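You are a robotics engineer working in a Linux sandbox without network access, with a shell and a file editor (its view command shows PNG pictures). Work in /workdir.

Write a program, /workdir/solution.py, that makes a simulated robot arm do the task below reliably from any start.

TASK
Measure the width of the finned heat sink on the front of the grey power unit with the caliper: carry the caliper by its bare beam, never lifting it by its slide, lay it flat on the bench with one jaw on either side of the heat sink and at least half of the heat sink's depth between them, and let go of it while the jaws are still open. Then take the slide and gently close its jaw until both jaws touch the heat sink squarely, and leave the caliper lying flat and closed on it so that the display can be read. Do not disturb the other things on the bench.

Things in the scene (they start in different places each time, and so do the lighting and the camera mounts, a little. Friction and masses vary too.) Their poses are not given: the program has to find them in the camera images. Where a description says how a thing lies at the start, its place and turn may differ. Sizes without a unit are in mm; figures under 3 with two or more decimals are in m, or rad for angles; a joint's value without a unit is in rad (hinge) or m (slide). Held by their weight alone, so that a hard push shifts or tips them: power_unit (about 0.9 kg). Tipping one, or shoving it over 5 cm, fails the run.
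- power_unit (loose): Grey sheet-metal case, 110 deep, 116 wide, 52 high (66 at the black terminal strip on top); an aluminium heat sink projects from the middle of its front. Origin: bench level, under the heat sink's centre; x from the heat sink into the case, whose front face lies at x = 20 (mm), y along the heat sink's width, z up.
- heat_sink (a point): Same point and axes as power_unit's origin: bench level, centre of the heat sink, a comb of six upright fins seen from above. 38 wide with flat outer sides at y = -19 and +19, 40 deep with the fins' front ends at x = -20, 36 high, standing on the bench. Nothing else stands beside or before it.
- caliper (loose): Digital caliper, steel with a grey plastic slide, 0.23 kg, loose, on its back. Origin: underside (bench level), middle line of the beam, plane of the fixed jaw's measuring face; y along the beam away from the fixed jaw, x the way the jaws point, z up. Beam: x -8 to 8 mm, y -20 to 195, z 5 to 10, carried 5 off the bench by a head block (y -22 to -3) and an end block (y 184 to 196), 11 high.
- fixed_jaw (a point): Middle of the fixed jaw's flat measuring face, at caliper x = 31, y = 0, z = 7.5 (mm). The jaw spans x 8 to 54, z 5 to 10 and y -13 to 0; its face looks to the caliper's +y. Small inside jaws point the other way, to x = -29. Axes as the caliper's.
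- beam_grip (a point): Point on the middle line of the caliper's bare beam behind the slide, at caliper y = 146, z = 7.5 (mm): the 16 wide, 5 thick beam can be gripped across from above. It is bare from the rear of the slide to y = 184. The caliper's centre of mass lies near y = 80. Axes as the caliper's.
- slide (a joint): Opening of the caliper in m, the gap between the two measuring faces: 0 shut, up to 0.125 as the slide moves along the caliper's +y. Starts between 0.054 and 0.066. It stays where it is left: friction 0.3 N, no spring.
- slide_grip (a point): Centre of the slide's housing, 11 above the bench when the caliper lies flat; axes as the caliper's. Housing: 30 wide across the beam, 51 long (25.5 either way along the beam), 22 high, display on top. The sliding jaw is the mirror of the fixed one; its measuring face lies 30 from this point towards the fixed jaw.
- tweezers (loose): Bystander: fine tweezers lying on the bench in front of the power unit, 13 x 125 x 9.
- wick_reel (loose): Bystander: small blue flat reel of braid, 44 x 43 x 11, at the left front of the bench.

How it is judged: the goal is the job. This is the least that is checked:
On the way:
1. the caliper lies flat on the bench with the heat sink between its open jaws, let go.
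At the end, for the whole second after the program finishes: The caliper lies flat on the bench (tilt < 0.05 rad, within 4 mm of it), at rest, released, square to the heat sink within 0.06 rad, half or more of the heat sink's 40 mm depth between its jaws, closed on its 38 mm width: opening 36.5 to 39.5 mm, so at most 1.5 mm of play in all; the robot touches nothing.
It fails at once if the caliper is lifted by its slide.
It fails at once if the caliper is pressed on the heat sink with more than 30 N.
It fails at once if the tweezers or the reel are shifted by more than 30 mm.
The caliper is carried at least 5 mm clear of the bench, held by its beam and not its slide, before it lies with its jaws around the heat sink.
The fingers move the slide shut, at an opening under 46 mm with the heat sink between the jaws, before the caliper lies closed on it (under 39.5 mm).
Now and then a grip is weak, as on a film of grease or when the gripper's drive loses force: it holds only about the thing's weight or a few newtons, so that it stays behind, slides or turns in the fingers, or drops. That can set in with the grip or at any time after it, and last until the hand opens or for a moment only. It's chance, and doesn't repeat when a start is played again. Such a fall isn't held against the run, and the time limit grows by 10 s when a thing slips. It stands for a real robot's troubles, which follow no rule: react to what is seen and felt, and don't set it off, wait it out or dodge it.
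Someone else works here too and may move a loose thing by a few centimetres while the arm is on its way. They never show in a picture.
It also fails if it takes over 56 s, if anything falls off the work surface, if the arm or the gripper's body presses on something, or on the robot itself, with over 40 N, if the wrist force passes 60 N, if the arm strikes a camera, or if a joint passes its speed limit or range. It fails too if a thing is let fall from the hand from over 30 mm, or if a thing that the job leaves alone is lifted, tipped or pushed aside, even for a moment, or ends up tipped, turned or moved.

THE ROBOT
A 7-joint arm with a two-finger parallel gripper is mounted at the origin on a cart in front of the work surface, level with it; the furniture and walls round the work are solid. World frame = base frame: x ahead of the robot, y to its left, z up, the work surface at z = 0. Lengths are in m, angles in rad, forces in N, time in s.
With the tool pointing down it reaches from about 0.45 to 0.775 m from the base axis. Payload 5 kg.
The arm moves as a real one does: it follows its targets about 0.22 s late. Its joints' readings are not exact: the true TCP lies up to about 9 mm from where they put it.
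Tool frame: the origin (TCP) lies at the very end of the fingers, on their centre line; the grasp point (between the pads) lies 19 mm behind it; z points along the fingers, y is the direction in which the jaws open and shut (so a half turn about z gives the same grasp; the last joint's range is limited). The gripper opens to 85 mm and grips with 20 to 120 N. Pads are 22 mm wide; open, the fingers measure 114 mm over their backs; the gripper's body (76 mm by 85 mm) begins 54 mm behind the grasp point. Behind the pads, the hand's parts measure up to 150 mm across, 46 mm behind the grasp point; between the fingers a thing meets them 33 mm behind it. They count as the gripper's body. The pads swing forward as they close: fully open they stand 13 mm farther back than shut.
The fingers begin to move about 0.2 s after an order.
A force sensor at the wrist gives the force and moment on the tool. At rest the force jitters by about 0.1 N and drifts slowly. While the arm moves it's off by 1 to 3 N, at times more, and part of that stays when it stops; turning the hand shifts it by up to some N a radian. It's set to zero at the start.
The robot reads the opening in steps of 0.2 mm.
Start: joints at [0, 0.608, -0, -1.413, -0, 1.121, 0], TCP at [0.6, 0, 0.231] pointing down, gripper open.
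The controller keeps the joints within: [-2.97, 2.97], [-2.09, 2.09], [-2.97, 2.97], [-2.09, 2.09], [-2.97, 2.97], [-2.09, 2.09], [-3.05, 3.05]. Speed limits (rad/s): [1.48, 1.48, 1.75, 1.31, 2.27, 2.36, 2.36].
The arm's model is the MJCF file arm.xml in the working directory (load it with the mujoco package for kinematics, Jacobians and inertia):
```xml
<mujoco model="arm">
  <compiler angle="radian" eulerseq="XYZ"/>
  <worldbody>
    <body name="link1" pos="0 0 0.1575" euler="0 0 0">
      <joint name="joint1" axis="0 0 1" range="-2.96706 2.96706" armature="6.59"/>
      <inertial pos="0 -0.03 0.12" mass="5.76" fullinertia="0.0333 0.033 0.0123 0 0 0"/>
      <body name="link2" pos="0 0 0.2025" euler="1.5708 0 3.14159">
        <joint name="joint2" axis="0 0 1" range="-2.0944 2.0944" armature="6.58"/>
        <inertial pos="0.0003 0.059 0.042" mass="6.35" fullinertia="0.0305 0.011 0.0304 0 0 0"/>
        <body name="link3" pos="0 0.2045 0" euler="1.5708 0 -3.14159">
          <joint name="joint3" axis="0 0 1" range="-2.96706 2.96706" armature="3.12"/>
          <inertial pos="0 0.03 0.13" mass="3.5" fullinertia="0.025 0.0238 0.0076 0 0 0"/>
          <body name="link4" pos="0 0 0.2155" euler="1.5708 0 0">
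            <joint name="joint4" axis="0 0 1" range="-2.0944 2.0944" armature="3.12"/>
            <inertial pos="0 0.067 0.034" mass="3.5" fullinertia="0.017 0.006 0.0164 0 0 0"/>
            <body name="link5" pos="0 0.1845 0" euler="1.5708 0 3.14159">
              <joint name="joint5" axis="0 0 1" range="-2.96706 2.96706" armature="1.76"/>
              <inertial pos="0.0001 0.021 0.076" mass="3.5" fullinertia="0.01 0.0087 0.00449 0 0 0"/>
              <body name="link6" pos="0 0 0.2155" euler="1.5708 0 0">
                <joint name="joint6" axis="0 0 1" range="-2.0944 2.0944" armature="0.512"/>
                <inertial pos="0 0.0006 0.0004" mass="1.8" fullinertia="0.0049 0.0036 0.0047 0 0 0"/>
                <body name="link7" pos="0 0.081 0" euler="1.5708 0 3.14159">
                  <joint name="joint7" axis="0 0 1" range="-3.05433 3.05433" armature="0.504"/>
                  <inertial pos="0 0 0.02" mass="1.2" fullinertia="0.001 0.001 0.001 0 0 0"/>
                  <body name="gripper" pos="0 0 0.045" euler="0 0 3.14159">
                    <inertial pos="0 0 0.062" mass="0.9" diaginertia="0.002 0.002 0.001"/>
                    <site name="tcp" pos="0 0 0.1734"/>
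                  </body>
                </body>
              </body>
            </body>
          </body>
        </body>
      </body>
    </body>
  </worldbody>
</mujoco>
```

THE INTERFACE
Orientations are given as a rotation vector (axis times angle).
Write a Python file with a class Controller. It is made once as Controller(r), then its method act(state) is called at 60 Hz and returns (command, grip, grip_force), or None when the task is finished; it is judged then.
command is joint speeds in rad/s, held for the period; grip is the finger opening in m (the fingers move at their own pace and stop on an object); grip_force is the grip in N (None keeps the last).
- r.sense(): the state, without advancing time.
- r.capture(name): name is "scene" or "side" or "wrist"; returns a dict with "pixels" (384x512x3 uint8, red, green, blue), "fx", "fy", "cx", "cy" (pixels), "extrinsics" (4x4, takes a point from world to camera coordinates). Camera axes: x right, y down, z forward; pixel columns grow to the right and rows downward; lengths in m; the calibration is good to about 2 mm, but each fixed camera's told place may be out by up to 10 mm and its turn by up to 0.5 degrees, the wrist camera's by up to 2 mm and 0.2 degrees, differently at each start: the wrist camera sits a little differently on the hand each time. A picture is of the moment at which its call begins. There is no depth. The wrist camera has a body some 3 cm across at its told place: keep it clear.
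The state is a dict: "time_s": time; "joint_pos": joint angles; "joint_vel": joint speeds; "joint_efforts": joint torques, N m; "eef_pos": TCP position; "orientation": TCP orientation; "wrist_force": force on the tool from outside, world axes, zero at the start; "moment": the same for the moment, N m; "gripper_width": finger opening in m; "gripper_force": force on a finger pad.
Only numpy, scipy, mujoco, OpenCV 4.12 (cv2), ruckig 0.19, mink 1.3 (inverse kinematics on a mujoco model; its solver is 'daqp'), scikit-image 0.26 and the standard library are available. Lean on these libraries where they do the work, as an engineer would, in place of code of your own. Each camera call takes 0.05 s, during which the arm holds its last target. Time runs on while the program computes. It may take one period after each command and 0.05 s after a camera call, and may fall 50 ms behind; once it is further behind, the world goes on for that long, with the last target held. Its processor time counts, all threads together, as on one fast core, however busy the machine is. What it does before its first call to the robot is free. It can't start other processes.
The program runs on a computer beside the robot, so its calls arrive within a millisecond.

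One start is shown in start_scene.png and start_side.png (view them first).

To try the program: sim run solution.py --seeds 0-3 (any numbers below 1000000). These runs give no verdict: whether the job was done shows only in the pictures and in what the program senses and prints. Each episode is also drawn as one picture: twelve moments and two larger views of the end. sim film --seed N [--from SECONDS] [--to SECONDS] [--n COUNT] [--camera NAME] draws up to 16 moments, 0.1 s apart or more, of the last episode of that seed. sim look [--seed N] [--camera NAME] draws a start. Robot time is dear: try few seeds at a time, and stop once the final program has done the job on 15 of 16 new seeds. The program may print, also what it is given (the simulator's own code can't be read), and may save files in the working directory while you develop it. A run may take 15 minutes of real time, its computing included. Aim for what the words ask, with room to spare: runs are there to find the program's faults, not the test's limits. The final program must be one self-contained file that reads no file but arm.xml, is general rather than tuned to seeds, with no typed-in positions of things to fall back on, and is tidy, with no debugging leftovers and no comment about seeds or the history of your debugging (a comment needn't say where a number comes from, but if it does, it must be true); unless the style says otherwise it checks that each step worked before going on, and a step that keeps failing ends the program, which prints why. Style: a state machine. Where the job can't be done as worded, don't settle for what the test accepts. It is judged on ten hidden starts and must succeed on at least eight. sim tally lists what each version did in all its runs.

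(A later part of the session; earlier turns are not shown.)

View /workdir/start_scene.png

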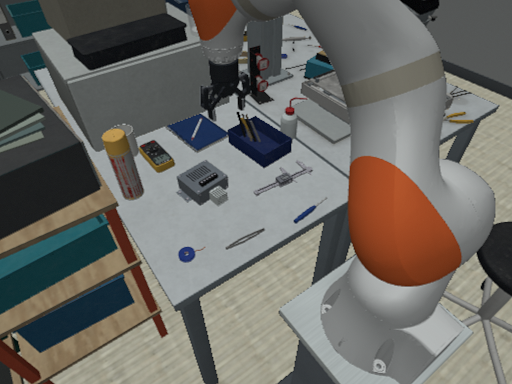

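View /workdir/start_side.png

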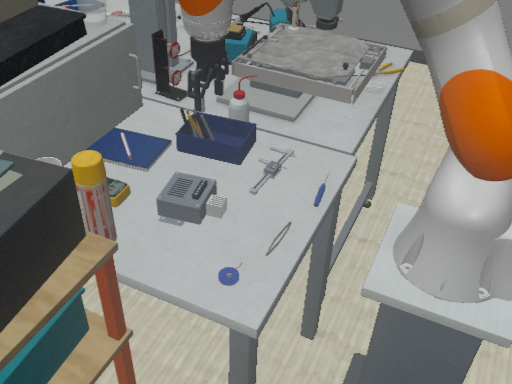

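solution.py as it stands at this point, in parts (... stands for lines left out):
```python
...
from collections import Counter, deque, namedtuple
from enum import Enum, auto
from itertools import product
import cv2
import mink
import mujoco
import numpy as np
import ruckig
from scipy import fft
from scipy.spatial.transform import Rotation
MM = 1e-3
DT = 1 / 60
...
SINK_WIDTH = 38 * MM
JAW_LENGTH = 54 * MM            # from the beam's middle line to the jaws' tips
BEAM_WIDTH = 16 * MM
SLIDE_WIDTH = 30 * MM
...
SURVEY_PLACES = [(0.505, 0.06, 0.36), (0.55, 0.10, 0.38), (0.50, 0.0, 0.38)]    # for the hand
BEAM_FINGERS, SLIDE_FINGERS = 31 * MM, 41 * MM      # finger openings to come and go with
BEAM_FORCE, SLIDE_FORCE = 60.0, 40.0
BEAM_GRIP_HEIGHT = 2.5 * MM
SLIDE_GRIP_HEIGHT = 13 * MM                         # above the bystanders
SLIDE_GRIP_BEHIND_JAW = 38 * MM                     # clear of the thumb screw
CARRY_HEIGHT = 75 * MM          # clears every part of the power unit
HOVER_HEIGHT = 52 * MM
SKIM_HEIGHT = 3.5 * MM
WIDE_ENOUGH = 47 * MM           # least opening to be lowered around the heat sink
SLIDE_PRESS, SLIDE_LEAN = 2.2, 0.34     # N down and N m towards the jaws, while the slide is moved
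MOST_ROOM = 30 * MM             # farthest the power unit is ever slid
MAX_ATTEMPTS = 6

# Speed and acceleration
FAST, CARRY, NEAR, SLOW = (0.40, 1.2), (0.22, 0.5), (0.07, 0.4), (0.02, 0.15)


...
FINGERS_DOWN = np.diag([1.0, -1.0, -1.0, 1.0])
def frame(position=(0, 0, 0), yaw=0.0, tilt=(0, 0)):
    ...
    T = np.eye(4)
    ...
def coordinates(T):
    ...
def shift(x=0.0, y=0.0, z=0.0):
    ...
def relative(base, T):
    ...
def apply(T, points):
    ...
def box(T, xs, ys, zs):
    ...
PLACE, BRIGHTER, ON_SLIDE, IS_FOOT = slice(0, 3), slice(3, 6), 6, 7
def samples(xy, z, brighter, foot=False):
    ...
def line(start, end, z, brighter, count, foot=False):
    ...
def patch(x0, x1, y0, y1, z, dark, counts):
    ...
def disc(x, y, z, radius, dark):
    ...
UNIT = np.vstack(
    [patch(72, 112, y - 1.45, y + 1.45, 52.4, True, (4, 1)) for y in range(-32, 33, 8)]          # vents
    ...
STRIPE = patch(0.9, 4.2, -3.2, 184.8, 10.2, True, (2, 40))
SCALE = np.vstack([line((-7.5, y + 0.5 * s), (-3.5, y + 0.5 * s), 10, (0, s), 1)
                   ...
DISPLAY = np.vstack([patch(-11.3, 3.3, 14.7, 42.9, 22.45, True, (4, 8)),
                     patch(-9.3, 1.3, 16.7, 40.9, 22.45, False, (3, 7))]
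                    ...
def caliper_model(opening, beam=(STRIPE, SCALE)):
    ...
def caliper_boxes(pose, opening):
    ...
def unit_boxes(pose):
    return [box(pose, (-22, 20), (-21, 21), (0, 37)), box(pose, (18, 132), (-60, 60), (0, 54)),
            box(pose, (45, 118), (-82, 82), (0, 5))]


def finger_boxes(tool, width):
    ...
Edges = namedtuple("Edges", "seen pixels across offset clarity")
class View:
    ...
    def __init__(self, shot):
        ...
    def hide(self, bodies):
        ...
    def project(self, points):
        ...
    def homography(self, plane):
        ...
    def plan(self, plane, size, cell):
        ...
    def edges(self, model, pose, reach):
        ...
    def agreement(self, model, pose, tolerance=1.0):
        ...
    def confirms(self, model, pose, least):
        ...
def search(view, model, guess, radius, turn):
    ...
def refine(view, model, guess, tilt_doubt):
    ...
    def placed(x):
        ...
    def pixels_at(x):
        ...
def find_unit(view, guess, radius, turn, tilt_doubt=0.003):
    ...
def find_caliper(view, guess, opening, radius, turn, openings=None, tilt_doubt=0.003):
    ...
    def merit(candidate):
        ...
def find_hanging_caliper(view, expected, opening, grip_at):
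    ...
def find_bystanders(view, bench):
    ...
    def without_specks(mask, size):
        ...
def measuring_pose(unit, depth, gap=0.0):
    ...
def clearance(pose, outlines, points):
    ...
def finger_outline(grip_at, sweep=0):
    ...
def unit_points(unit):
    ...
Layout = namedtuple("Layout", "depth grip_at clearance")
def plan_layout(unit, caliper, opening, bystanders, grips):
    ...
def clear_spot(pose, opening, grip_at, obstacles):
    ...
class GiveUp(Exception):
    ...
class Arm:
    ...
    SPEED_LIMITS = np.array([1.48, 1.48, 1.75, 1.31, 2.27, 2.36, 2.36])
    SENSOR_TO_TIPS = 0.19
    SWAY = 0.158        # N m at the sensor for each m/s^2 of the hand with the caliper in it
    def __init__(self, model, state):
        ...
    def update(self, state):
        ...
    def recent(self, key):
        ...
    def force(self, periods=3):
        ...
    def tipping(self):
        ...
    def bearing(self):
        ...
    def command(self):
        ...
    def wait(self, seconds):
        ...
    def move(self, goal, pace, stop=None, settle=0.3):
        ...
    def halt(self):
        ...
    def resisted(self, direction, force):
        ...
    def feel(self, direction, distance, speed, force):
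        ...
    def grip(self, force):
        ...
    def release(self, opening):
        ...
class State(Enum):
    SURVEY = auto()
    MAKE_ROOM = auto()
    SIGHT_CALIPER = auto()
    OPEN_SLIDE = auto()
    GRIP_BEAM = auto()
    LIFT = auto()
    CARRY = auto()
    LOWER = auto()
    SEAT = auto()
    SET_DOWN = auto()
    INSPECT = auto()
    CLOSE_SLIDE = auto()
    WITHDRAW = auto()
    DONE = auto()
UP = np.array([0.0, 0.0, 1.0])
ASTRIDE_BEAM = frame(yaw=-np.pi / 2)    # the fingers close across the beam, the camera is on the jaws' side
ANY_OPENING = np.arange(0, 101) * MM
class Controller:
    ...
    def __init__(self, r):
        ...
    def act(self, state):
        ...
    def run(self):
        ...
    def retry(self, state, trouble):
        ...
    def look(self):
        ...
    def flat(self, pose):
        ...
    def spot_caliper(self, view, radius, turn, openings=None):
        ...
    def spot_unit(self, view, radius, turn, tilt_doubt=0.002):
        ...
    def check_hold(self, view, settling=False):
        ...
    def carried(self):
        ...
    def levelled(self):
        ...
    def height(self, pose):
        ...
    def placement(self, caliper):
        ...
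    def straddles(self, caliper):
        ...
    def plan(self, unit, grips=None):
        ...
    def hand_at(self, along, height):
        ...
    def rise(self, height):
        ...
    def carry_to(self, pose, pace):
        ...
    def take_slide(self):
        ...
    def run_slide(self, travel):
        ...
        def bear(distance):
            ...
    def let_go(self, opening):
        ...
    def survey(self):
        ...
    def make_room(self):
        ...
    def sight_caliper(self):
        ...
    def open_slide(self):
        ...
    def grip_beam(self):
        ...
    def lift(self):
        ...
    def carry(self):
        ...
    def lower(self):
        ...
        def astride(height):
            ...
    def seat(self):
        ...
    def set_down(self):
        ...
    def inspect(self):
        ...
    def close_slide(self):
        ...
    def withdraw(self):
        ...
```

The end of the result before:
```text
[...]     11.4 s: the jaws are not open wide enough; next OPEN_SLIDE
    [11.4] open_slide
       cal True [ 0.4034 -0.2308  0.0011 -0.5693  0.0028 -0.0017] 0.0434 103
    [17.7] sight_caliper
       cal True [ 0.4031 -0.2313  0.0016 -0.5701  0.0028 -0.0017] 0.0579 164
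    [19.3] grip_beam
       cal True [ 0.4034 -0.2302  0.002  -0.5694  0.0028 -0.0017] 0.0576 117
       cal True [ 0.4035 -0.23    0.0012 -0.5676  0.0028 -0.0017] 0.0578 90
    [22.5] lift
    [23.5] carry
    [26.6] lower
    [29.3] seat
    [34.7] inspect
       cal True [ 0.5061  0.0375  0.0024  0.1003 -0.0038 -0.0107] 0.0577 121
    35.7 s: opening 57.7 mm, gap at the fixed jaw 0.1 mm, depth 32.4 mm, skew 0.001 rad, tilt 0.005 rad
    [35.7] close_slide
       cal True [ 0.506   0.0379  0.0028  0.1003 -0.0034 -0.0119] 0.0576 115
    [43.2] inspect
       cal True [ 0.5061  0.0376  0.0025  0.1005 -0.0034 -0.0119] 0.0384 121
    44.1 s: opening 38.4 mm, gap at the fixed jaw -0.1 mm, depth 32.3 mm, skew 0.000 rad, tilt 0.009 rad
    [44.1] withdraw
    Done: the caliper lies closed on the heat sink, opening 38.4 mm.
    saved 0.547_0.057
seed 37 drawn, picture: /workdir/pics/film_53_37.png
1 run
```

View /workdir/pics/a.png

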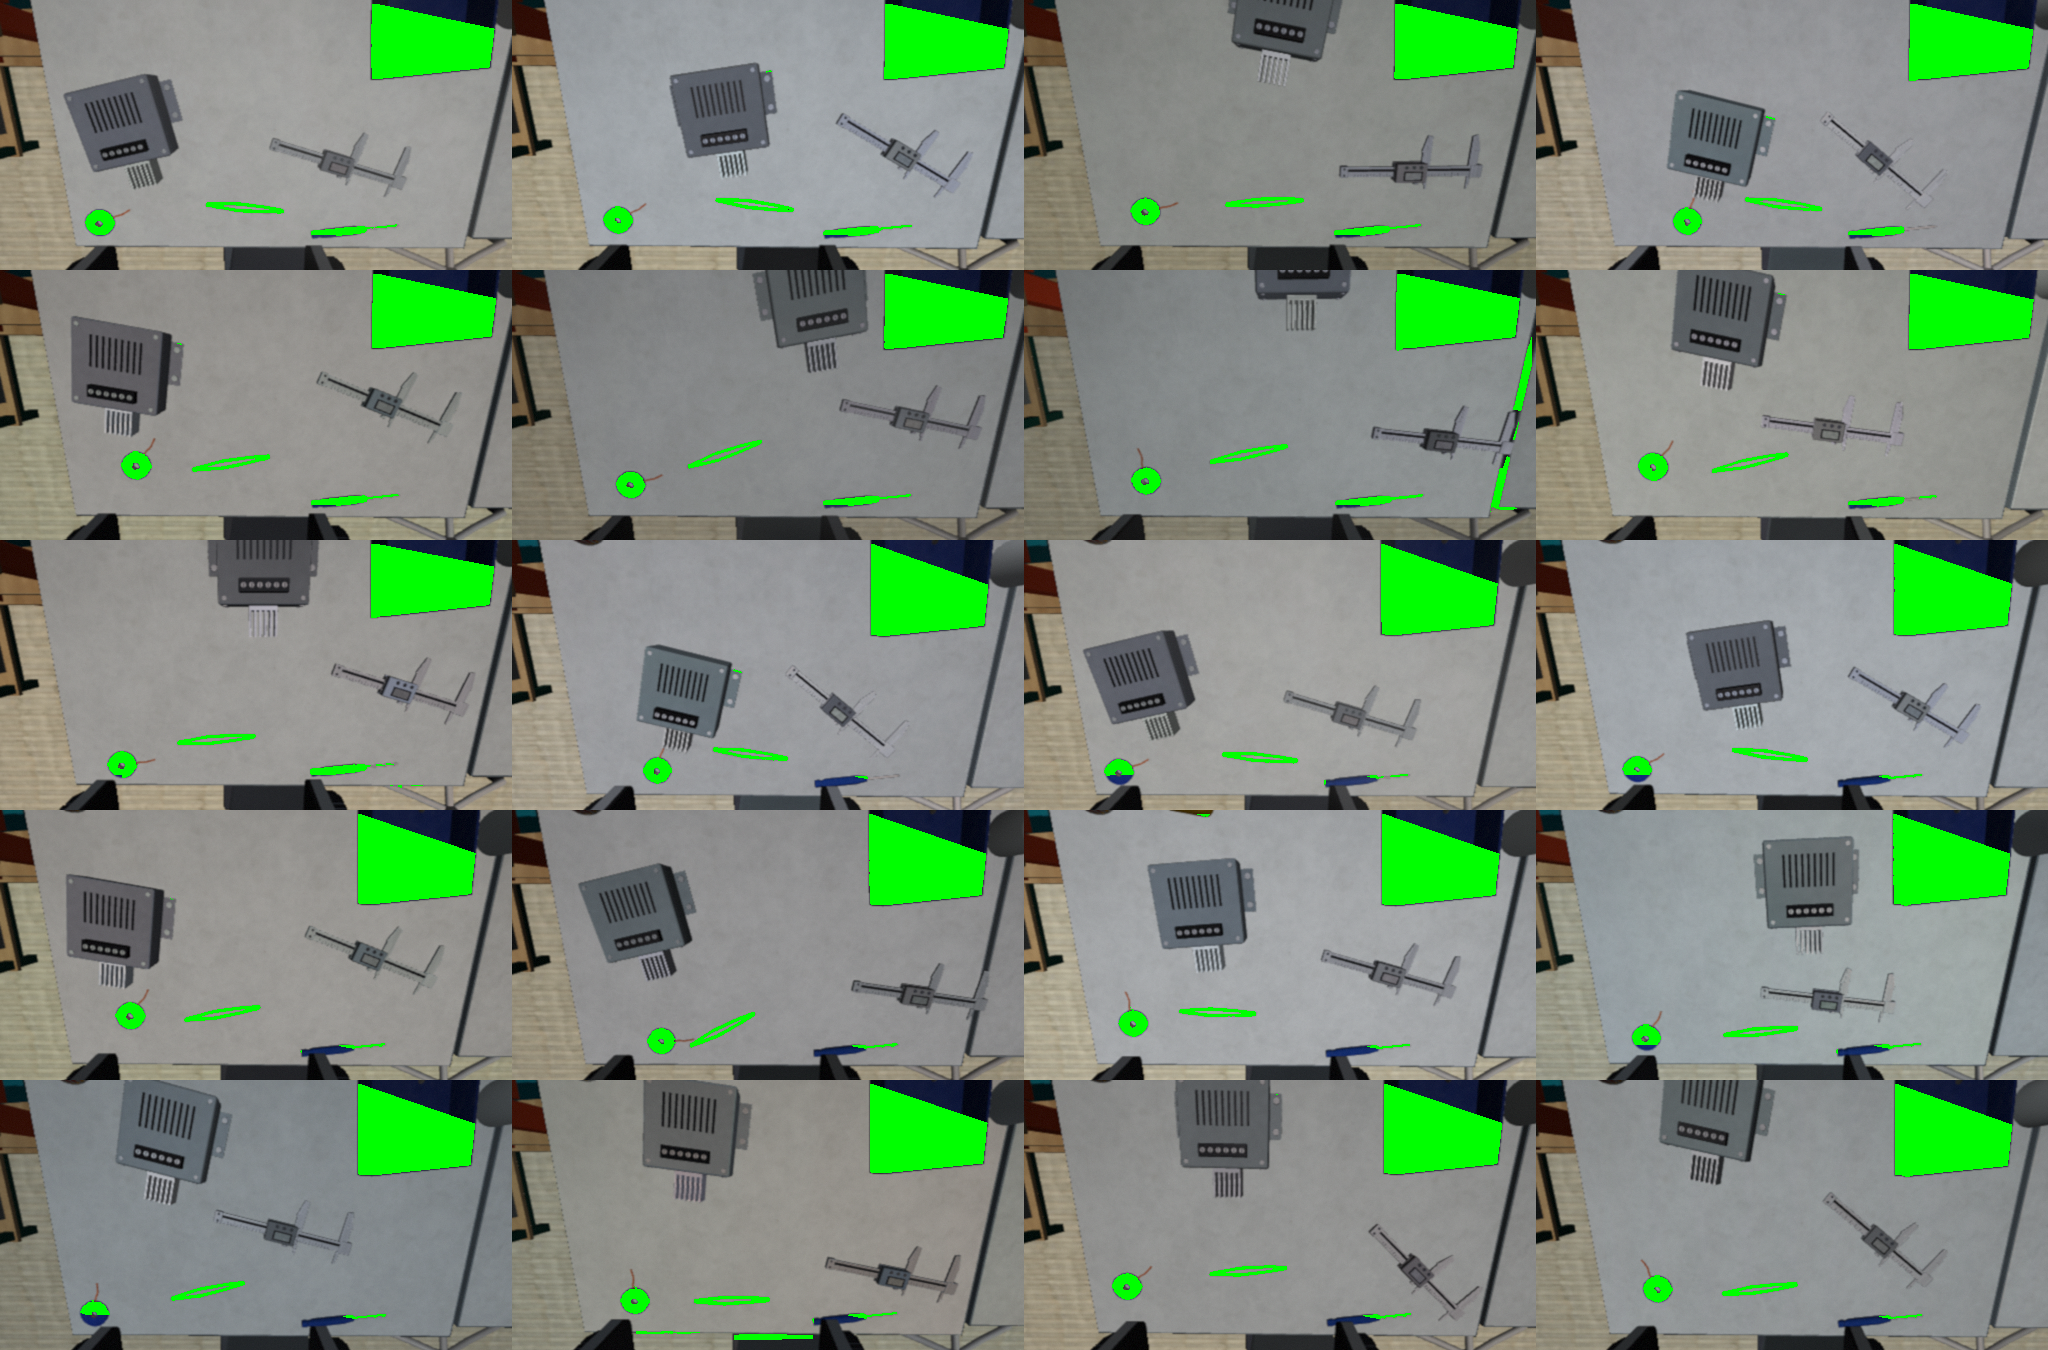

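```bash
cd /workdir; sed -i 's/MOST_ROOM = 30 \* MM /MOST_ROOM = 36 * MM /; s/box(pose, (45, 118), (-82, 82), (0, 5))/box(pose, (45, 124), (-82, 82), (0, 5))/' solution.py; sed -n 1,50p solution.py; sed -n '/^def measuring_pose/,$p' solution.py | head -420; awk 'length>120' solution.py
```

```bash
cd /workdir; sed -n '/---- states/,$p' solution.py; wc -l solution.py
```

```text
"""Measure the heat sink of the power unit with the caliper.

The caliper and the power unit are found by fitting edge models to the wrist camera's pictures.
The caliper is carried by its beam and lowered around the heat sink. Its fixed jaw is brought to
the heat sink by touch before it is let go, as the slide cannot draw the beam after it. Then the
slide is closed by touch. If a bystander lies where the caliper has to go, the bystander is left
alone and the power unit is first slid back a little.

Controller is the state machine; lengths are in m unless said otherwise.
"""
from collections import Counter, deque, namedtuple
from enum import Enum, auto
from itertools import product

import cv2
import mink
import mujoco
import numpy as np
import ruckig
from scipy import fft
from scipy.spatial.transform import Rotation

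MM = 1e-3
DT = 1 / 60

# The things
SINK_WIDTH = 38 * MM
JAW_LENGTH = 54 * MM            # from the beam's middle line to the jaws' tips
BEAM_WIDTH = 16 * MM
SLIDE_WIDTH = 30 * MM

# The job
SURVEY_PLACES = [(0.505, 0.06, 0.36), (0.55, 0.10, 0.38), (0.50, 0.0, 0.38)]    # for the hand
BEAM_FINGERS, SLIDE_FINGERS = 31 * MM, 41 * MM      # finger openings to come and go with
BEAM_FORCE, SLIDE_FORCE = 60.0, 40.0
BEAM_GRIP_HEIGHT = 2.5 * MM
SLIDE_GRIP_HEIGHT = 13 * MM                         # above the bystanders
SLIDE_GRIP_BEHIND_JAW = 38 * MM                     # clear of the thumb screw
CARRY_HEIGHT = 75 * MM          # clears every part of the power unit
HOVER_HEIGHT = 52 * MM
SKIM_HEIGHT = 3.5 * MM
WIDE_ENOUGH = 47 * MM           # least opening to be lowered around the heat sink
SLIDE_PRESS, SLIDE_LEAN = 2.2, 0.34     # N down and N m towards the jaws, while the slide is moved
MOST_ROOM = 36 * MM             # farthest the power unit is ever slid
MAX_ATTEMPTS = 6

# Speed and acceleration
FAST, CARRY, NEAR, SLOW = (0.40, 1.2), (0.22, 0.5), (0.07, 0.4), (0.02, 0.15)


def measuring_pose(unit, depth, gap=0.0):
    """The caliper with `depth` of the heat sink between its jaws and its fixed jaw `gap` short of it."""
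    return unit @ shift(depth - 20 * MM - JAW_LENGTH, -SINK_WIDTH / 2 - gap)


def clearance(pose, outlines, points):
    """Least distance in mm from the points to rectangles (x0, x1, y0, y1 in mm) of a frame; negative inside."""
    x, y, _ = apply(np.linalg.inv(pose), points).T / MM
    return min(np.maximum.reduce([x0 - x, x - x1, y0 - y, y - y1]).min(initial=np.inf) for x0, x1, y0, y1 in outlines)


def finger_outline(grip_at, sweep=0):
    half = BEAM_FINGERS / 2 / MM + 8
    return [(-half, half, grip_at / MM - 11 - sweep, grip_at / MM + 11)]


def unit_points(unit):
    sink = product(range(-20, 21, 4), np.linspace(-19, 19, 9), [0])
    case = product(range(20, 131, 10), np.linspace(-58, 58, 24), [0])
    return apply(unit, MM * np.array([*sink, *case]))


Layout = namedtuple("Layout", "depth grip_at clearance")


def plan_layout(unit, caliper, opening, bystanders, grips):
    """Depth at the heat sink and grip along the beam that keep caliper and fingers clear of other things."""
    o = opening / MM
    swept = [(-9, 9, -30, 196), (-29, 0, -16, 0), (-29, 0, 30, o + 6), (-15, 15, 34, o + 56)]
    nearby = bystanders[np.linalg.norm(bystanders - unit[:3, 3], axis=1) < 0.22]
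    obstacles = np.vstack([bystanders, unit_points(unit)])
    at_pick = [clearance(caliper, finger_outline(grip), obstacles) for grip in grips]
    choices = []
    for depth in np.arange(28, 37.1, 1.5) * MM:
        pose = measuring_pose(unit, depth)
        body = clearance(pose, swept, nearby)
        for grip, pick in zip(grips, at_pick):
            fingers = clearance(pose, finger_outline(grip, sweep=9), nearby)
            cost = (sum(max(0, 7 - c) ** 2 for c in (body, fingers, pick))
                    + 0.2 * abs(depth / MM - 32.5) + 0.05 * abs(grip / MM - o - 77))
            choices.append((cost, Layout(depth, grip, min(body, fingers))))
    return min(choices)[1]


def clear_spot(pose, opening, grip_at, obstacles):
    """The nearest place to `pose` where the caliper can be put down, or None."""
    o = opening / MM
    outline = [(-10, 10, -22, 196), (-29, 54, -13, 0), (-29, 54, o, o + 13), (-15, 15, o, o + 56)]
    steps = sorted(product(range(-60, 37, 6), range(-72, 73, 6)), key=lambda step: np.hypot(*step))
    obstacles = obstacles[np.linalg.norm(obstacles - apply(pose, (0, 87 * MM, 0)), axis=1) < 0.21]
    spots = (pose @ shift(x * MM, y * MM) for x, y in steps)
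    return next((spot for spot in spots if clearance(spot, outline + finger_outline(grip_at), obstacles) > 2), None)


# ------------------------------------------------------------------------------------ arm

class GiveUp(Exception):
    """The job cannot go on; the message says why."""


class Arm:
    """Straight moves of the hand. The moves are generators that yield once for each period.

    The hand's frame is the tool's with z up and y mirrored, so its x points to the camera."""

    SPEED_LIMITS = np.array([1.48, 1.48, 1.75, 1.31, 2.27, 2.36, 2.36])
    SENSOR_TO_TIPS = 0.19
    SWAY = 0.158        # N m at the sensor for each m/s^2 of the hand with the caliper in it

    def __init__(self, model, state):
        self.joints = mink.Configuration(model, state["joint_pos"])
        self.reach = mink.FrameTask("tcp", "site", position_cost=1.0, orientation_cost=0.05)
        self.posture = mink.PostureTask(model, cost=[1e-4, 1e-4, 1e-3, 1e-4, 1e-4, 1e-4, 1e-4], gain=0.02)
        self.posture.set_target(state["joint_pos"])
        self.limits = [mink.ConfigurationLimit(model, gain=0.2, min_distance_from_limits=0.012),
                       mink.VelocityLimit(model, {f"joint{i + 1}": 0.8 * v for i, v in enumerate(self.SPEED_LIMITS)})]
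        self.history = deque(maxlen=11)
        self.update(state)
        self.target = self.pose
        self.fingers, self.grip_force = state["gripper_width"], SLIDE_FORCE

    def update(self, state):
        self.tool = np.eye(4)
        self.tool[:3, :3] = Rotation.from_rotvec(state["orientation"]).as_matrix()
        self.tool[:3, 3] = state["eef_pos"]
        self.pose = self.tool @ FINGERS_DOWN
        self.width = state["gripper_width"]
        self.history.append(state)

    def recent(self, key):
        return np.array([state[key] for state in self.history])

    def force(self, periods=3):
        """Force at the fingertips. Its level part is taken from the moment, which is far less noisy."""
        mx, my, _ = self.recent("moment")[-periods:].mean(0) / self.SENSOR_TO_TIPS
        return np.array([-my, mx, self.recent("wrist_force")[-periods:, 2].mean()])

    def tipping(self):
        """Moment about the hand's x and y, less the part that comes from speeding up and slowing down."""
        times = self.recent("time_s")
        ax, ay, _ = 2 * np.polyfit(times - times[0], self.recent("eef_pos"), 2)[0]
        moment = np.average(self.recent("moment"), axis=0, weights=np.bartlett(len(times)))
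        return (moment + self.SWAY * np.array([ay, -ax, 0])) @ self.pose[:3, :2]

    def bearing(self):
        """How hard the fingertips press down, and how hard they lean towards the hand's x."""
        force = self.recent("wrist_force")[-6:].mean(0) @ self.pose[:3, :3]
        moment = self.recent("moment")[-6:].mean(0) @ self.pose[:3, :3]
        return np.array([force[2], -moment[1] - self.SENSOR_TO_TIPS * force[0]])

    def command(self):
        self.reach.set_target(mink.SE3.from_matrix(self.target @ FINGERS_DOWN))
        speeds = mink.solve_ik(self.joints, [self.reach, self.posture], DT, "daqp", 1e-12, limits=self.limits)
        self.joints.integrate_inplace(speeds, DT)
        return speeds, self.fingers, self.grip_force

    def wait(self, seconds):
        for _ in range(round(seconds / DT)):
            yield

    def move(self, goal, pace, stop=None, settle=0.3):
        """Go to `goal`, or stop where `stop()` comes true. Returns whether it got there."""
        speed, acceleration = pace
        planner, plan, step = ruckig.Ruckig(6, DT), ruckig.InputParameter(6), ruckig.OutputParameter(6)
        plan.current_position, plan.target_position = coordinates(self.target), coordinates(goal)
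        plan.max_velocity = [speed] * 3 + [4 * speed] * 3
        plan.max_acceleration = [acceleration] * 3 + [4 * acceleration] * 3
        plan.max_jerk = [8 * a for a in plan.max_acceleration]
        plan.synchronization = ruckig.Synchronization.Phase
        moving = True
        while moving or settle > 0:
            if moving:
                moving = planner.update(plan, step) == ruckig.Result.Working
                step.pass_to_input(plan)
                x = step.new_position
                self.target = frame(x[:3], x[3], x[4:])
            else:
                settle -= DT
            yield
            if stop and stop():
                yield from self.halt()
                return False
        return True

    def halt(self):
        """The arm lags its target, so take the target back to where the arm is."""
        start, end = coordinates(self.target), coordinates(self.pose)
        periods = 2 + int(np.linalg.norm(end[:3] - start[:3]) / (0.2 * DT))
        for x in np.linspace(start, end, periods + 1)[1:]:
            self.target = frame(x[:3], x[3], x[4:])
            yield
        yield from self.wait(0.3)

    def resisted(self, direction, force):
        """A test for something pushing back along `direction` with `force` more than now."""
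        before = self.force(8)
        return lambda: (before - self.force()) @ direction > force

    def feel(self, direction, distance, speed, force):
        """Creep until something pushes back. Returns whether it did."""
        goal = frame(direction * distance) @ self.target
        return not (yield from self.move(goal, (speed, 0.1), self.resisted(direction, force)))

    def grip(self, force):
        """Close the fingers until they stop."""
        self.fingers, self.grip_force = 0.0, force
        yield from self.wait(0.35)
        widths = deque([np.inf], maxlen=8)
        while max(widths) - self.width > 0.3 * MM:
            widths.append(self.width)
            yield

    def release(self, opening):
        """Open the fingers and wait for them."""
        self.fingers = opening
        for _ in range(round(1.5 / DT)):
            yield
            if self.width > opening - 2 * MM:
                return
        raise GiveUp("the fingers do not open")


# ------------------------------------------------------------------------------------ state machine

class State(Enum):
    SURVEY = auto()
    MAKE_ROOM = auto()
    SIGHT_CALIPER = auto()
    OPEN_SLIDE = auto()
    GRIP_BEAM = auto()
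    LIFT = auto()
    CARRY = auto()
    LOWER = auto()
    SEAT = auto()
    SET_DOWN = auto()
    INSPECT = auto()
    CLOSE_SLIDE = auto()
    WITHDRAW = auto()
    DONE = auto()


UP = np.array([0.0, 0.0, 1.0])
ASTRIDE_BEAM = frame(yaw=-np.pi / 2)    # the fingers close across the beam, the camera is on the jaws' side
ANY_OPENING = np.arange(0, 101) * MM


class Controller:
    """Each state is the method of the same name: it yields while the arm works and returns the next state."""

    def __init__(self, r):
        model = mujoco.MjModel.from_xml_path("arm.xml")
        self.robot = r
        self.arm = Arm(model, r.sense())
        self.unit = self.caliper = self.opening = self.bystanders = self.layout = None
        self.tilt = np.zeros(2)         # of the bench, as the joint readings make it seem
        self.hand_on_beam = ASTRIDE_BEAM    # the hand in the caliper's frame, as last seen
        self.holding = False
        self.idle_bearing = None
        self.room_made = 0.0
        self.attempts = Counter()
        self.trouble = "none"
        self.time = 0.0
        self.machine = self.run()

    def act(self, state):
        self.time = state["time_s"]
        self.arm.update(state)
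        return None if next(self.machine, State.DONE) is State.DONE else self.arm.command()

    def run(self):
        state = State.SURVEY
        try:
            while state is not State.DONE:
                self.attempts[state] += 1
                if self.attempts[state] > MAX_ATTEMPTS:
                    if self.holding:
                        yield from self.set_down()
                    raise GiveUp(f"{state.name} was tried {MAX_ATTEMPTS} times; the last trouble: {self.trouble}")
                state = yield from getattr(self, state.name.lower())()
        except GiveUp as reason:
            print(f"Giving up: {reason}.")

    def retry(self, state, trouble):
        self.trouble = trouble
        print(f"{self.time:.1f} s: {trouble}; next {state.name}")
        return state

    # -------------------------------------------------------------------------------- looking

    def look(self):
        view = View(self.robot.capture("wrist"))
        view.hide(finger_boxes(self.arm.tool, self.arm.width))
        return view

    def flat(self, pose):
        """The same place and yaw, parallel to the bench."""
        return frame(pose[:3, 3], coordinates(pose)[3], self.tilt)

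    def spot_caliper(self, view, radius, turn, openings=None):
        found = find_caliper(view, self.caliper, self.opening, radius, turn, openings)
        if found:
            self.caliper, self.opening = self.flat(found[0]), found[1]
        return bool(found)

    def spot_unit(self, view, radius, turn, tilt_doubt=0.002):
        found = find_unit(view, self.unit, radius, turn, tilt_doubt)
        if found is None:
            return False
        change = found[:3, 3] - self.unit[:3, 3]
        if np.linalg.norm(change[:2]) < 9 * MM:     # the arm's own error, which is the same for the bystanders
            self.bystanders = self.bystanders + change
        self.unit, self.tilt = found, coordinates(found)[4:]
        return True

    def check_hold(self, view, settling=False):
        """See how the caliper sits in the fingers. Returns None if as before, or else the state to go to."""
        before = coordinates(self.hand_on_beam)
        pose = find_hanging_caliper(view, self.carried(), self.opening, before[1])
        if pose is None:
            return State.SET_DOWN
        x, y, z, yaw, pitch, _ = now = coordinates(relative(pose, self.arm.pose))
        steady = np.all(np.abs(now - before)[:5] < (2 * MM, 1.5 * MM, 2.5 * MM, 0.015, 0.025))
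        if steady and not settling:     # height and pitch are the least certain, so keep them from drifting
            z, pitch = before[2], before[4]
        self.hand_on_beam = frame((x, y, z), yaw, (pitch, 0))
        on_bare_beam = self.opening + 68 * MM < y < 173 * MM
        if not (on_bare_beam and 11 * MM * abs(pitch) < z < 6.5 * MM):
            return State.SET_DOWN
        return None if steady else State.LIFT

    def carried(self):
        """Where the caliper is if it sits in the fingers as last seen."""
        return self.arm.pose @ np.linalg.inv(self.hand_on_beam)

    def levelled(self):
        """Where the carried caliper would be if it were turned level about the grip."""
        grip_at = self.hand_on_beam[1, 3]
        return self.flat(self.carried() @ shift(y=grip_at)) @ shift(y=-grip_at)

    def height(self, pose):
        return relative(self.unit, pose)[2, 3]

    def placement(self, caliper):
        """Depth of heat sink between the jaws, gap at the fixed jaw and skew."""
        x, y, _, skew = coordinates(relative(self.unit, caliper))[:4]
        depth = x + JAW_LENGTH + 20 * MM
        return depth, -SINK_WIDTH / 2 - y - skew * (JAW_LENGTH - depth / 2), skew

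    def straddles(self, caliper):
        depth, gap, skew = self.placement(caliper)
        return (10 * MM < depth < 42 * MM and -2 * MM < gap < self.opening - SINK_WIDTH + 2 * MM
                and abs(skew) < 0.15 and self.height(caliper) < 12 * MM)

    def plan(self, unit, grips=None):
        if grips is None:
            grips = np.arange(min(self.opening + 73 * MM, 168 * MM), 169 * MM, 4 * MM)
        return plan_layout(unit, self.caliper, self.opening, self.bystanders, grips)

    # -------------------------------------------------------------------------------- moving

    def hand_at(self, along, height):
        """The hand astride the lying caliper, with the camera's offset taken out once a grip has shown it."""
        x, _, _, yaw = coordinates(self.hand_on_beam)[:4]
        return self.caliper @ frame((x, along, height), yaw)

    def rise(self, height):
        """Straight up until the fingers are `height` above the bench."""
        lack = height - self.height(self.arm.target)
        if lack > 0:
            yield from self.arm.move(shift(z=lack) @ self.arm.target, CARRY, settle=0)

    def carry_to(self, pose, pace):
        """Move the held caliper. Returns False if it met something or slipped, which both change its moment."""
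        arm = self.arm
        tipping, pressed = arm.tipping(), arm.resisted(-UP, 7.0)
        return (yield from arm.move(pose @ self.hand_on_beam, pace,
                                    lambda: pressed() or np.linalg.norm(arm.tipping() - tipping) > 0.05))

    def take_slide(self):
        """Grip the slide from above. Returns whether it is between the fingers."""
        arm = self.arm
        along = self.opening + SLIDE_GRIP_BEHIND_JAW
        arm.fingers = SLIDE_FINGERS
        yield from arm.move(self.hand_at(along, 32 * MM), CARRY, settle=0.2)
        if not self.spot_caliper(self.look(), 4 * MM, 0.02):
            return False
        if not (yield from arm.move(self.hand_at(along, SLIDE_GRIP_HEIGHT), (0.04, 0.3), arm.resisted(-UP, 4.0), 0.45)):
            return False
        self.idle_bearing = arm.bearing()
        yield from arm.grip(SLIDE_FORCE)
        return abs(arm.width - SLIDE_WIDTH) < 3 * MM

    def run_slide(self, travel):
        """Move the gripped slide along the beam. Returns False if the grip gave way or the slide met something.

        Left to itself the beam would follow the slide. So the hand bears only lightly on the slide and leans
        towards the jaws, which presses the head block on the bench."""
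        arm = self.arm
        start, along, pads = arm.target, self.caliper[:3, 1], shift(z=5 * MM)
        ease = lean = 0.0

        def bear(distance):
            nonlocal ease, lean
            press, torque = arm.bearing() - self.idle_bearing
            ease = np.clip(ease + 0.07 * MM * (press - SLIDE_PRESS) * DT, -0.5 * MM, 0.7 * MM)
            lean = np.clip(lean + 0.2 * (SLIDE_LEAN - torque) * DT, 0, 0.07)
            arm.target = (frame(along * distance + UP * ease) @ start
                          @ pads @ frame(tilt=(0, lean)) @ np.linalg.inv(pads))
            return press, torque

        for _ in range(round(2.0 / DT)):
            press, torque = bear(0)
            yield
            if press < SLIDE_PRESS + 1.0 and torque > 0.8 * SLIDE_LEAN:
                break
        if torque < 0.5 * SLIDE_LEAN:
            return False
        blocked = arm.resisted(along * np.sign(travel), 6.0)
        duration = 0.4 + abs(travel) / 0.02
        for share in np.minimum(np.arange(0, duration + 0.4, DT) / duration, 1):
            _, torque = bear(travel * share ** 2 * (3 - 2 * share))
            yield
            if blocked() or torque < 0.2 * SLIDE_LEAN:
                yield from arm.halt()
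                return False
        return True

    def let_go(self, opening):
        yield from self.arm.release(opening)
        self.holding = False
        yield from self.rise(32 * MM)

    # -------------------------------------------------------------------------------- states

    def survey(self):
        """Find everything from high above the bench."""
        if self.unit is not None:
            yield from self.rise(75 * MM)
        self.arm.fingers = 85 * MM
        for place in SURVEY_PLACES:
            yield from self.arm.move(frame(place), FAST)
            view = self.look()
            middle = np.r_[view.eye[:2], 0] - (0.04, 0, 0)
            unit = find_unit(view, frame(middle + (0, 0.08, 0), 0, self.tilt), 0.19, 0.6, tilt_doubt=0.005)
            if unit is None:
                continue
            bench = frame(unit[:3, 3], 0, coordinates(unit)[4:])
            view.hide(unit_boxes(unit))
            guess = bench @ frame(np.r_[(middle - unit[:3, 3])[:2], 0] - (0.03, 0.16, 0), -0.15)
            found = find_caliper(view, guess if self.caliper is None else self.caliper, 60 * MM, 0.2, 0.8, ANY_OPENING)
            if found:
                break
        else:
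            raise GiveUp(f"the {'power unit' if unit is None else 'caliper'} is not to be seen")
        self.unit, self.tilt = unit, coordinates(unit)[4:]
        self.caliper, self.opening = self.flat(found[0]), found[1]
        view.hide(caliper_boxes(*found))
        self.bystanders = find_bystanders(view, bench)
        if self.plan(unit).clearance < 1:
            return self.retry(State.MAKE_ROOM, "a bystander lies where the caliper has to go")
```

```text
    # -------------------------------------------------------------------------------- states

    def survey(self):
        """Find everything from high above the bench."""
        if self.unit is not None:
            yield from self.rise(75 * MM)
        self.arm.fingers = 85 * MM
        for place in SURVEY_PLACES:
            yield from self.arm.move(frame(place), FAST)
            view = self.look()
            middle = np.r_[view.eye[:2], 0] - (0.04, 0, 0)
            unit = find_unit(view, frame(middle + (0, 0.08, 0), 0, self.tilt), 0.19, 0.6, tilt_doubt=0.005)
            if unit is None:
                continue
            bench = frame(unit[:3, 3], 0, coordinates(unit)[4:])
            view.hide(unit_boxes(unit))
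            guess = bench @ frame(np.r_[(middle - unit[:3, 3])[:2], 0] - (0.03, 0.16, 0), -0.15)
            found = find_caliper(view, guess if self.caliper is None else self.caliper, 60 * MM, 0.2, 0.8, ANY_OPENING)
            if found:
                break
        else:
            raise GiveUp(f"the {'power unit' if unit is None else 'caliper'} is not to be seen")
        self.unit, self.tilt = unit, coordinates(unit)[4:]
        self.caliper, self.opening = self.flat(found[0]), found[1]
        view.hide(caliper_boxes(*found))
        self.bystanders = find_bystanders(view, bench)
        if self.plan(unit).clearance < 1:
            return self.retry(State.MAKE_ROOM, "a bystander lies where the caliper has to go")
        return State.SIGHT_CALIPER

    def make_room(self):
        """Slide the power unit back no farther than needed, with a finger on either side of the heat sink."""
        arm = self.arm
        pushes = np.arange(6 * MM, MOST_ROOM - self.room_made + 0.1 * MM, 3 * MM)
        push = max(pushes, key=lambda x: min(5, self.plan(self.unit @ shift(x)).clearance), default=0)
        if self.plan(self.unit @ shift(push)).clearance < 1:
            raise GiveUp("there is no room for the caliper without disturbing a bystander")
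        arm.fingers = 74 * MM
        yield from arm.move(self.unit @ shift(x=-5 * MM, z=90 * MM), FAST)
        if not self.spot_unit(self.look(), 10 * MM, 0.05, tilt_doubt=0.01):
            return self.retry(State.SURVEY, "the power unit has been moved")
        touching = self.unit @ shift(x=8 * MM, z=20 * MM)
        if (yield from arm.move(touching @ shift(-6 * MM), NEAR, arm.resisted(-UP, 5.0), settle=0.1)):
            yield from arm.move(touching @ shift(push), SLOW, arm.resisted(self.unit[:3, 0], 15.0))
            yield from arm.move(arm.target @ shift(-5 * MM), NEAR, settle=0.1)
            self.room_made += push
            print(f"{self.time:.1f} s: slid the power unit back by about {push / MM:.0f} mm")
        return State.SURVEY

    def sight_caliper(self):
        """Measure the caliper from straight above, with its whole length in view."""
        yield from self.rise(75 * MM)
        self.arm.fingers = 85 * MM
        yield from self.arm.move(self.hand_at(120 * MM, 130 * MM), FAST)
        view = self.look()
        if not self.spot_caliper(view, 70 * MM, 0.5, ANY_OPENING):
            return self.retry(State.SURVEY, "the caliper is not where it was last seen")
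        if np.linalg.norm(self.caliper[:2, 3] - self.unit[:2, 3]) < 80 * MM:
            self.spot_unit(view, 15 * MM, 0.1)
        if self.opening < WIDE_ENOUGH and not self.straddles(self.caliper):
            return self.retry(State.OPEN_SLIDE, "the jaws are not open wide enough")
        return State.GRIP_BEAM

    def open_slide(self):
        """Draw the slide back if a knock has closed it too far to go around the heat sink."""
        if (yield from self.take_slide()):
            yield from self.run_slide(58 * MM - self.opening)
        yield from self.let_go(SLIDE_FINGERS)
        return State.SIGHT_CALIPER

    def grip_beam(self):
        arm = self.arm
        self.layout = self.plan(self.unit)
        arm.fingers = BEAM_FINGERS
        yield from arm.move(self.hand_at(self.layout.grip_at, 30 * MM), CARRY)
        expected = self.caliper
        if not self.spot_caliper(self.look(), 15 * MM, 0.05):
            return self.retry(State.SIGHT_CALIPER, "the caliper has been moved")
        if np.linalg.norm(relative(expected, self.caliper)[:2, 3]) > 5 * MM:
            return self.retry(State.GRIP_BEAM, "the caliper has been moved a little")
        goal = self.hand_at(self.layout.grip_at, BEAM_GRIP_HEIGHT)
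        if not (yield from arm.move(goal, (0.04, 0.3), arm.resisted(-UP, 4.0))):
            if arm.pose[2, 3] > goal[2, 3] + 3 * MM:
                return self.retry(State.SIGHT_CALIPER, "the fingers met something above the beam")
            yield from arm.move(shift(z=2.5 * MM) @ arm.target, NEAR)
        yield from arm.grip(BEAM_FORCE)
        if abs(arm.width - BEAM_WIDTH) > 5 * MM or not self.spot_caliper(self.look(), 6 * MM, 0.02):
            yield from self.let_go(BEAM_FINGERS)
            return self.retry(State.SIGHT_CALIPER, "the fingers missed the beam")
        self.hand_on_beam = relative(self.caliper, arm.pose)
        self.holding = True
        return State.LIFT

    def lift(self):
        """Level the caliper and lift it a little, to see whether the grip holds before going on."""
        level = self.levelled()
        in_place = self.straddles(level)
        raised = level @ shift(z=SKIM_HEIGHT if in_place else 12 * MM)
        yield from self.arm.move(raised @ self.hand_on_beam, NEAR, settle=0.4)
        if self.check_hold(self.look(), settling=True):
            return self.retry(State.SET_DOWN, "the caliper slipped as it was lifted")
        return State.SEAT if in_place else State.CARRY

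    def carry(self):
        """Stop with both jaws short of the heat sink, where the camera has a clear view of it."""
        for height in (CARRY_HEIGHT, CARRY_HEIGHT + 30 * MM):
            level = self.levelled()
            lack = height - self.height(level)
            short = measuring_pose(self.unit, self.layout.depth, gap=self.opening + 20 * MM) @ shift(z=height)
            arrived = lack < 5 * MM or (yield from self.carry_to(level @ shift(z=lack), CARRY))
            arrived = arrived and (yield from self.carry_to(short, CARRY))
            view = self.look()
            if slipped := self.check_hold(view):
                return self.retry(slipped, "the caliper slipped on the way")
            view.hide(caliper_boxes(self.carried(), self.opening))
            if arrived and self.spot_unit(view, 55 * MM, 0.4, tilt_doubt=0.01):
                self.layout = self.plan(self.unit, [self.hand_on_beam[1, 3]])
                if self.layout.clearance > -2:
                    return State.LOWER
                break
        yield from self.carry_to(self.caliper @ shift(z=height), CARRY)
        return self.retry(State.SET_DOWN, "no clear way to the heat sink was seen")

    def lower(self):
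        """Bring the open jaws over the heat sink, check that it is still there, and lower them around it."""
        def astride(height):
            return measuring_pose(self.unit, self.layout.depth, (self.opening - SINK_WIDTH) / 2) @ shift(z=height)

        arrived = yield from self.carry_to(astride(HOVER_HEIGHT), CARRY)
        view, expected = self.look(), self.unit
        if slipped := self.check_hold(view):
            return self.retry(slipped, "the caliper slipped above the heat sink")
        view.hide(caliper_boxes(self.carried(), self.opening))
        in_sight = view.agreement(UNIT, self.unit)[1] > 45      # not so with the grip at the beam's far end
        if not arrived or in_sight and not (self.spot_unit(view, 8 * MM, 0.03)
                                            and np.linalg.norm(relative(expected, self.unit)[:2, 3]) < 3 * MM):
            return self.retry(State.CARRY, "the heat sink is not below the jaws")
        self.unit[:3, :3] = expected[:3, :3]    # the earlier, fuller view shows its turn better
        arrived = yield from self.carry_to(astride(SKIM_HEIGHT), NEAR)
        if slipped := self.check_hold(self.look()):
            return self.retry(slipped, "the caliper slipped as it was lowered")
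        if not arrived and self.height(self.carried()) > SKIM_HEIGHT + 2 * MM:
            yield from self.arm.move(shift(z=10 * MM) @ self.arm.target, NEAR)
            return self.retry(State.CARRY, "the caliper met something on the way down")
        return State.SEAT

    def seat(self):
        """Touch the heat sink with the fixed jaw, lay the caliper down there and let go."""
        arm = self.arm
        sideways, down = self.unit[:3, 1], -self.unit[:3, 2]
        gap = min(1.5 * MM, (self.opening - SINK_WIDTH) / 2)
        near = measuring_pose(self.unit, self.layout.depth, gap) @ shift(z=SKIM_HEIGHT)
        if not (yield from arm.move(near @ self.hand_on_beam, SLOW, arm.resisted(sideways, 0.7))):
            if slipped := self.check_hold(self.look()):
                return self.retry(slipped, "the caliper slipped beside the heat sink")
        else:
            yield from arm.feel(sideways, gap + 1.5 * MM, 2 * MM, 0.3)
        if not (yield from arm.feel(down, self.height(self.carried()) + 4 * MM, 4 * MM, 2.5)):
            return self.retry(State.SET_DOWN, "the caliper did not touch the bench")
        self.caliper = self.flat(self.carried())
        yield from self.let_go(BEAM_FINGERS)
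        return State.INSPECT

    def set_down(self):
        """Put the caliper, which may hang askew, on the nearest clear place and let go, so as to start afresh."""
        arm = self.arm
        picked_up, grip_at = self.caliper, self.hand_on_beam[1, 3]
        level = self.levelled()
        height = self.height(level)
        self.caliper = level @ shift(z=-height)
        if arm.width > BEAM_WIDTH / 2:
            obstacles = np.vstack([self.bystanders, unit_points(self.unit)])
            spot = clear_spot(self.caliper, self.opening, grip_at, obstacles)
            self.caliper = picked_up if spot is None else spot
            resting = np.clip(self.hand_on_beam[2, 3], BEAM_GRIP_HEIGHT, 9 * MM)
            above = self.hand_at(grip_at, max(self.height(arm.pose), resting))
            yield from arm.move(above, NEAR, arm.resisted(-UP, 10.0), settle=0.1)
            low = self.hand_at(grip_at, min(self.height(arm.pose), resting + 6 * MM))
            yield from arm.move(low, NEAR, arm.resisted(-UP, 14.0))
            if self.height(arm.pose) > 25 * MM:
                return self.retry(State.SET_DOWN, "something is in the way of putting the caliper down")
            yield from arm.feel(-UP, max(self.height(arm.pose) - resting - 1.5 * MM, 0), 6 * MM, 4.0)
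        yield from self.let_go(BEAM_FINGERS)
        self.hand_on_beam = ASTRIDE_BEAM
        return State.SIGHT_CALIPER if height < 20 * MM else State.SURVEY

    def inspect(self):
        """See how the released caliper lies on the heat sink and decide what it still needs."""
        self.arm.fingers = SLIDE_FINGERS
        yield from self.arm.move(self.hand_at(90 * MM, 60 * MM), CARRY)
        view = self.look()
        if not (self.spot_caliper(view, 30 * MM, 0.08, ANY_OPENING) and self.spot_unit(view, 40 * MM, 0.1)):
            return self.retry(State.SURVEY, "the caliper was not seen at the heat sink")
        depth, gap, skew = self.placement(self.caliper)
        lying = coordinates(relative(self.unit, refine(view, caliper_model(self.opening), self.caliper, 0.05)[0]))
        print(f"{self.time:.1f} s: opening {self.opening / MM:.1f} mm, gap at the fixed jaw {gap / MM:.1f} mm, "
              f"depth {depth / MM:.1f} mm, skew {skew:.3f} rad, tilt {np.hypot(*lying[4:]):.3f} rad")
        if lying[2] > 2 * MM or np.hypot(*lying[4:]) > 0.035:
            return self.retry(State.SURVEY, "the caliper does not lie flat")
        if not self.straddles(self.caliper):
            return self.retry(State.SIGHT_CALIPER, "the heat sink is not between the jaws")
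        if depth > 23 * MM and abs(skew) < 0.03:
            if self.opening < SINK_WIDTH + 1.1 * MM:
                return State.WITHDRAW
            if gap + abs(skew) * depth / 2 < 0.7 * MM:
                return State.CLOSE_SLIDE
        return self.retry(State.GRIP_BEAM, "the fixed jaw does not lie squarely on the heat sink")

    def close_slide(self):
        """Run the slide up to the heat sink, the last of the way by touch."""
        if not (yield from self.take_slide()):
            yield from self.let_go(SLIDE_FINGERS)
            return self.retry(State.INSPECT, "the fingers missed the slide")
        play = self.opening - SINK_WIDTH - max(self.placement(self.caliper)[1], 0)
        run_up = max(play - 1.3 * MM, 0)
        if not (yield from self.run_slide(-run_up)):
            yield from self.let_go(SLIDE_FINGERS)
            return self.retry(State.INSPECT, "the grip on the slide gave way or the slide stuck")
        yield from self.arm.feel(-self.caliper[:3, 1], play - run_up + 0.5 * MM, 1.5 * MM, 0.5)
        self.opening = SINK_WIDTH
        self.trouble = "the slide did not close on the heat sink"
        yield from self.let_go(SLIDE_FINGERS)
        return State.INSPECT

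    def withdraw(self):
        """Leave the display in plain view."""
        yield from self.arm.move(self.hand_at(0, 170 * MM), FAST)
        print(f"Done: the caliper lies closed on the heat sink, opening {self.opening / MM:.1f} mm.")
        return State.DONE
967 solution.py
```

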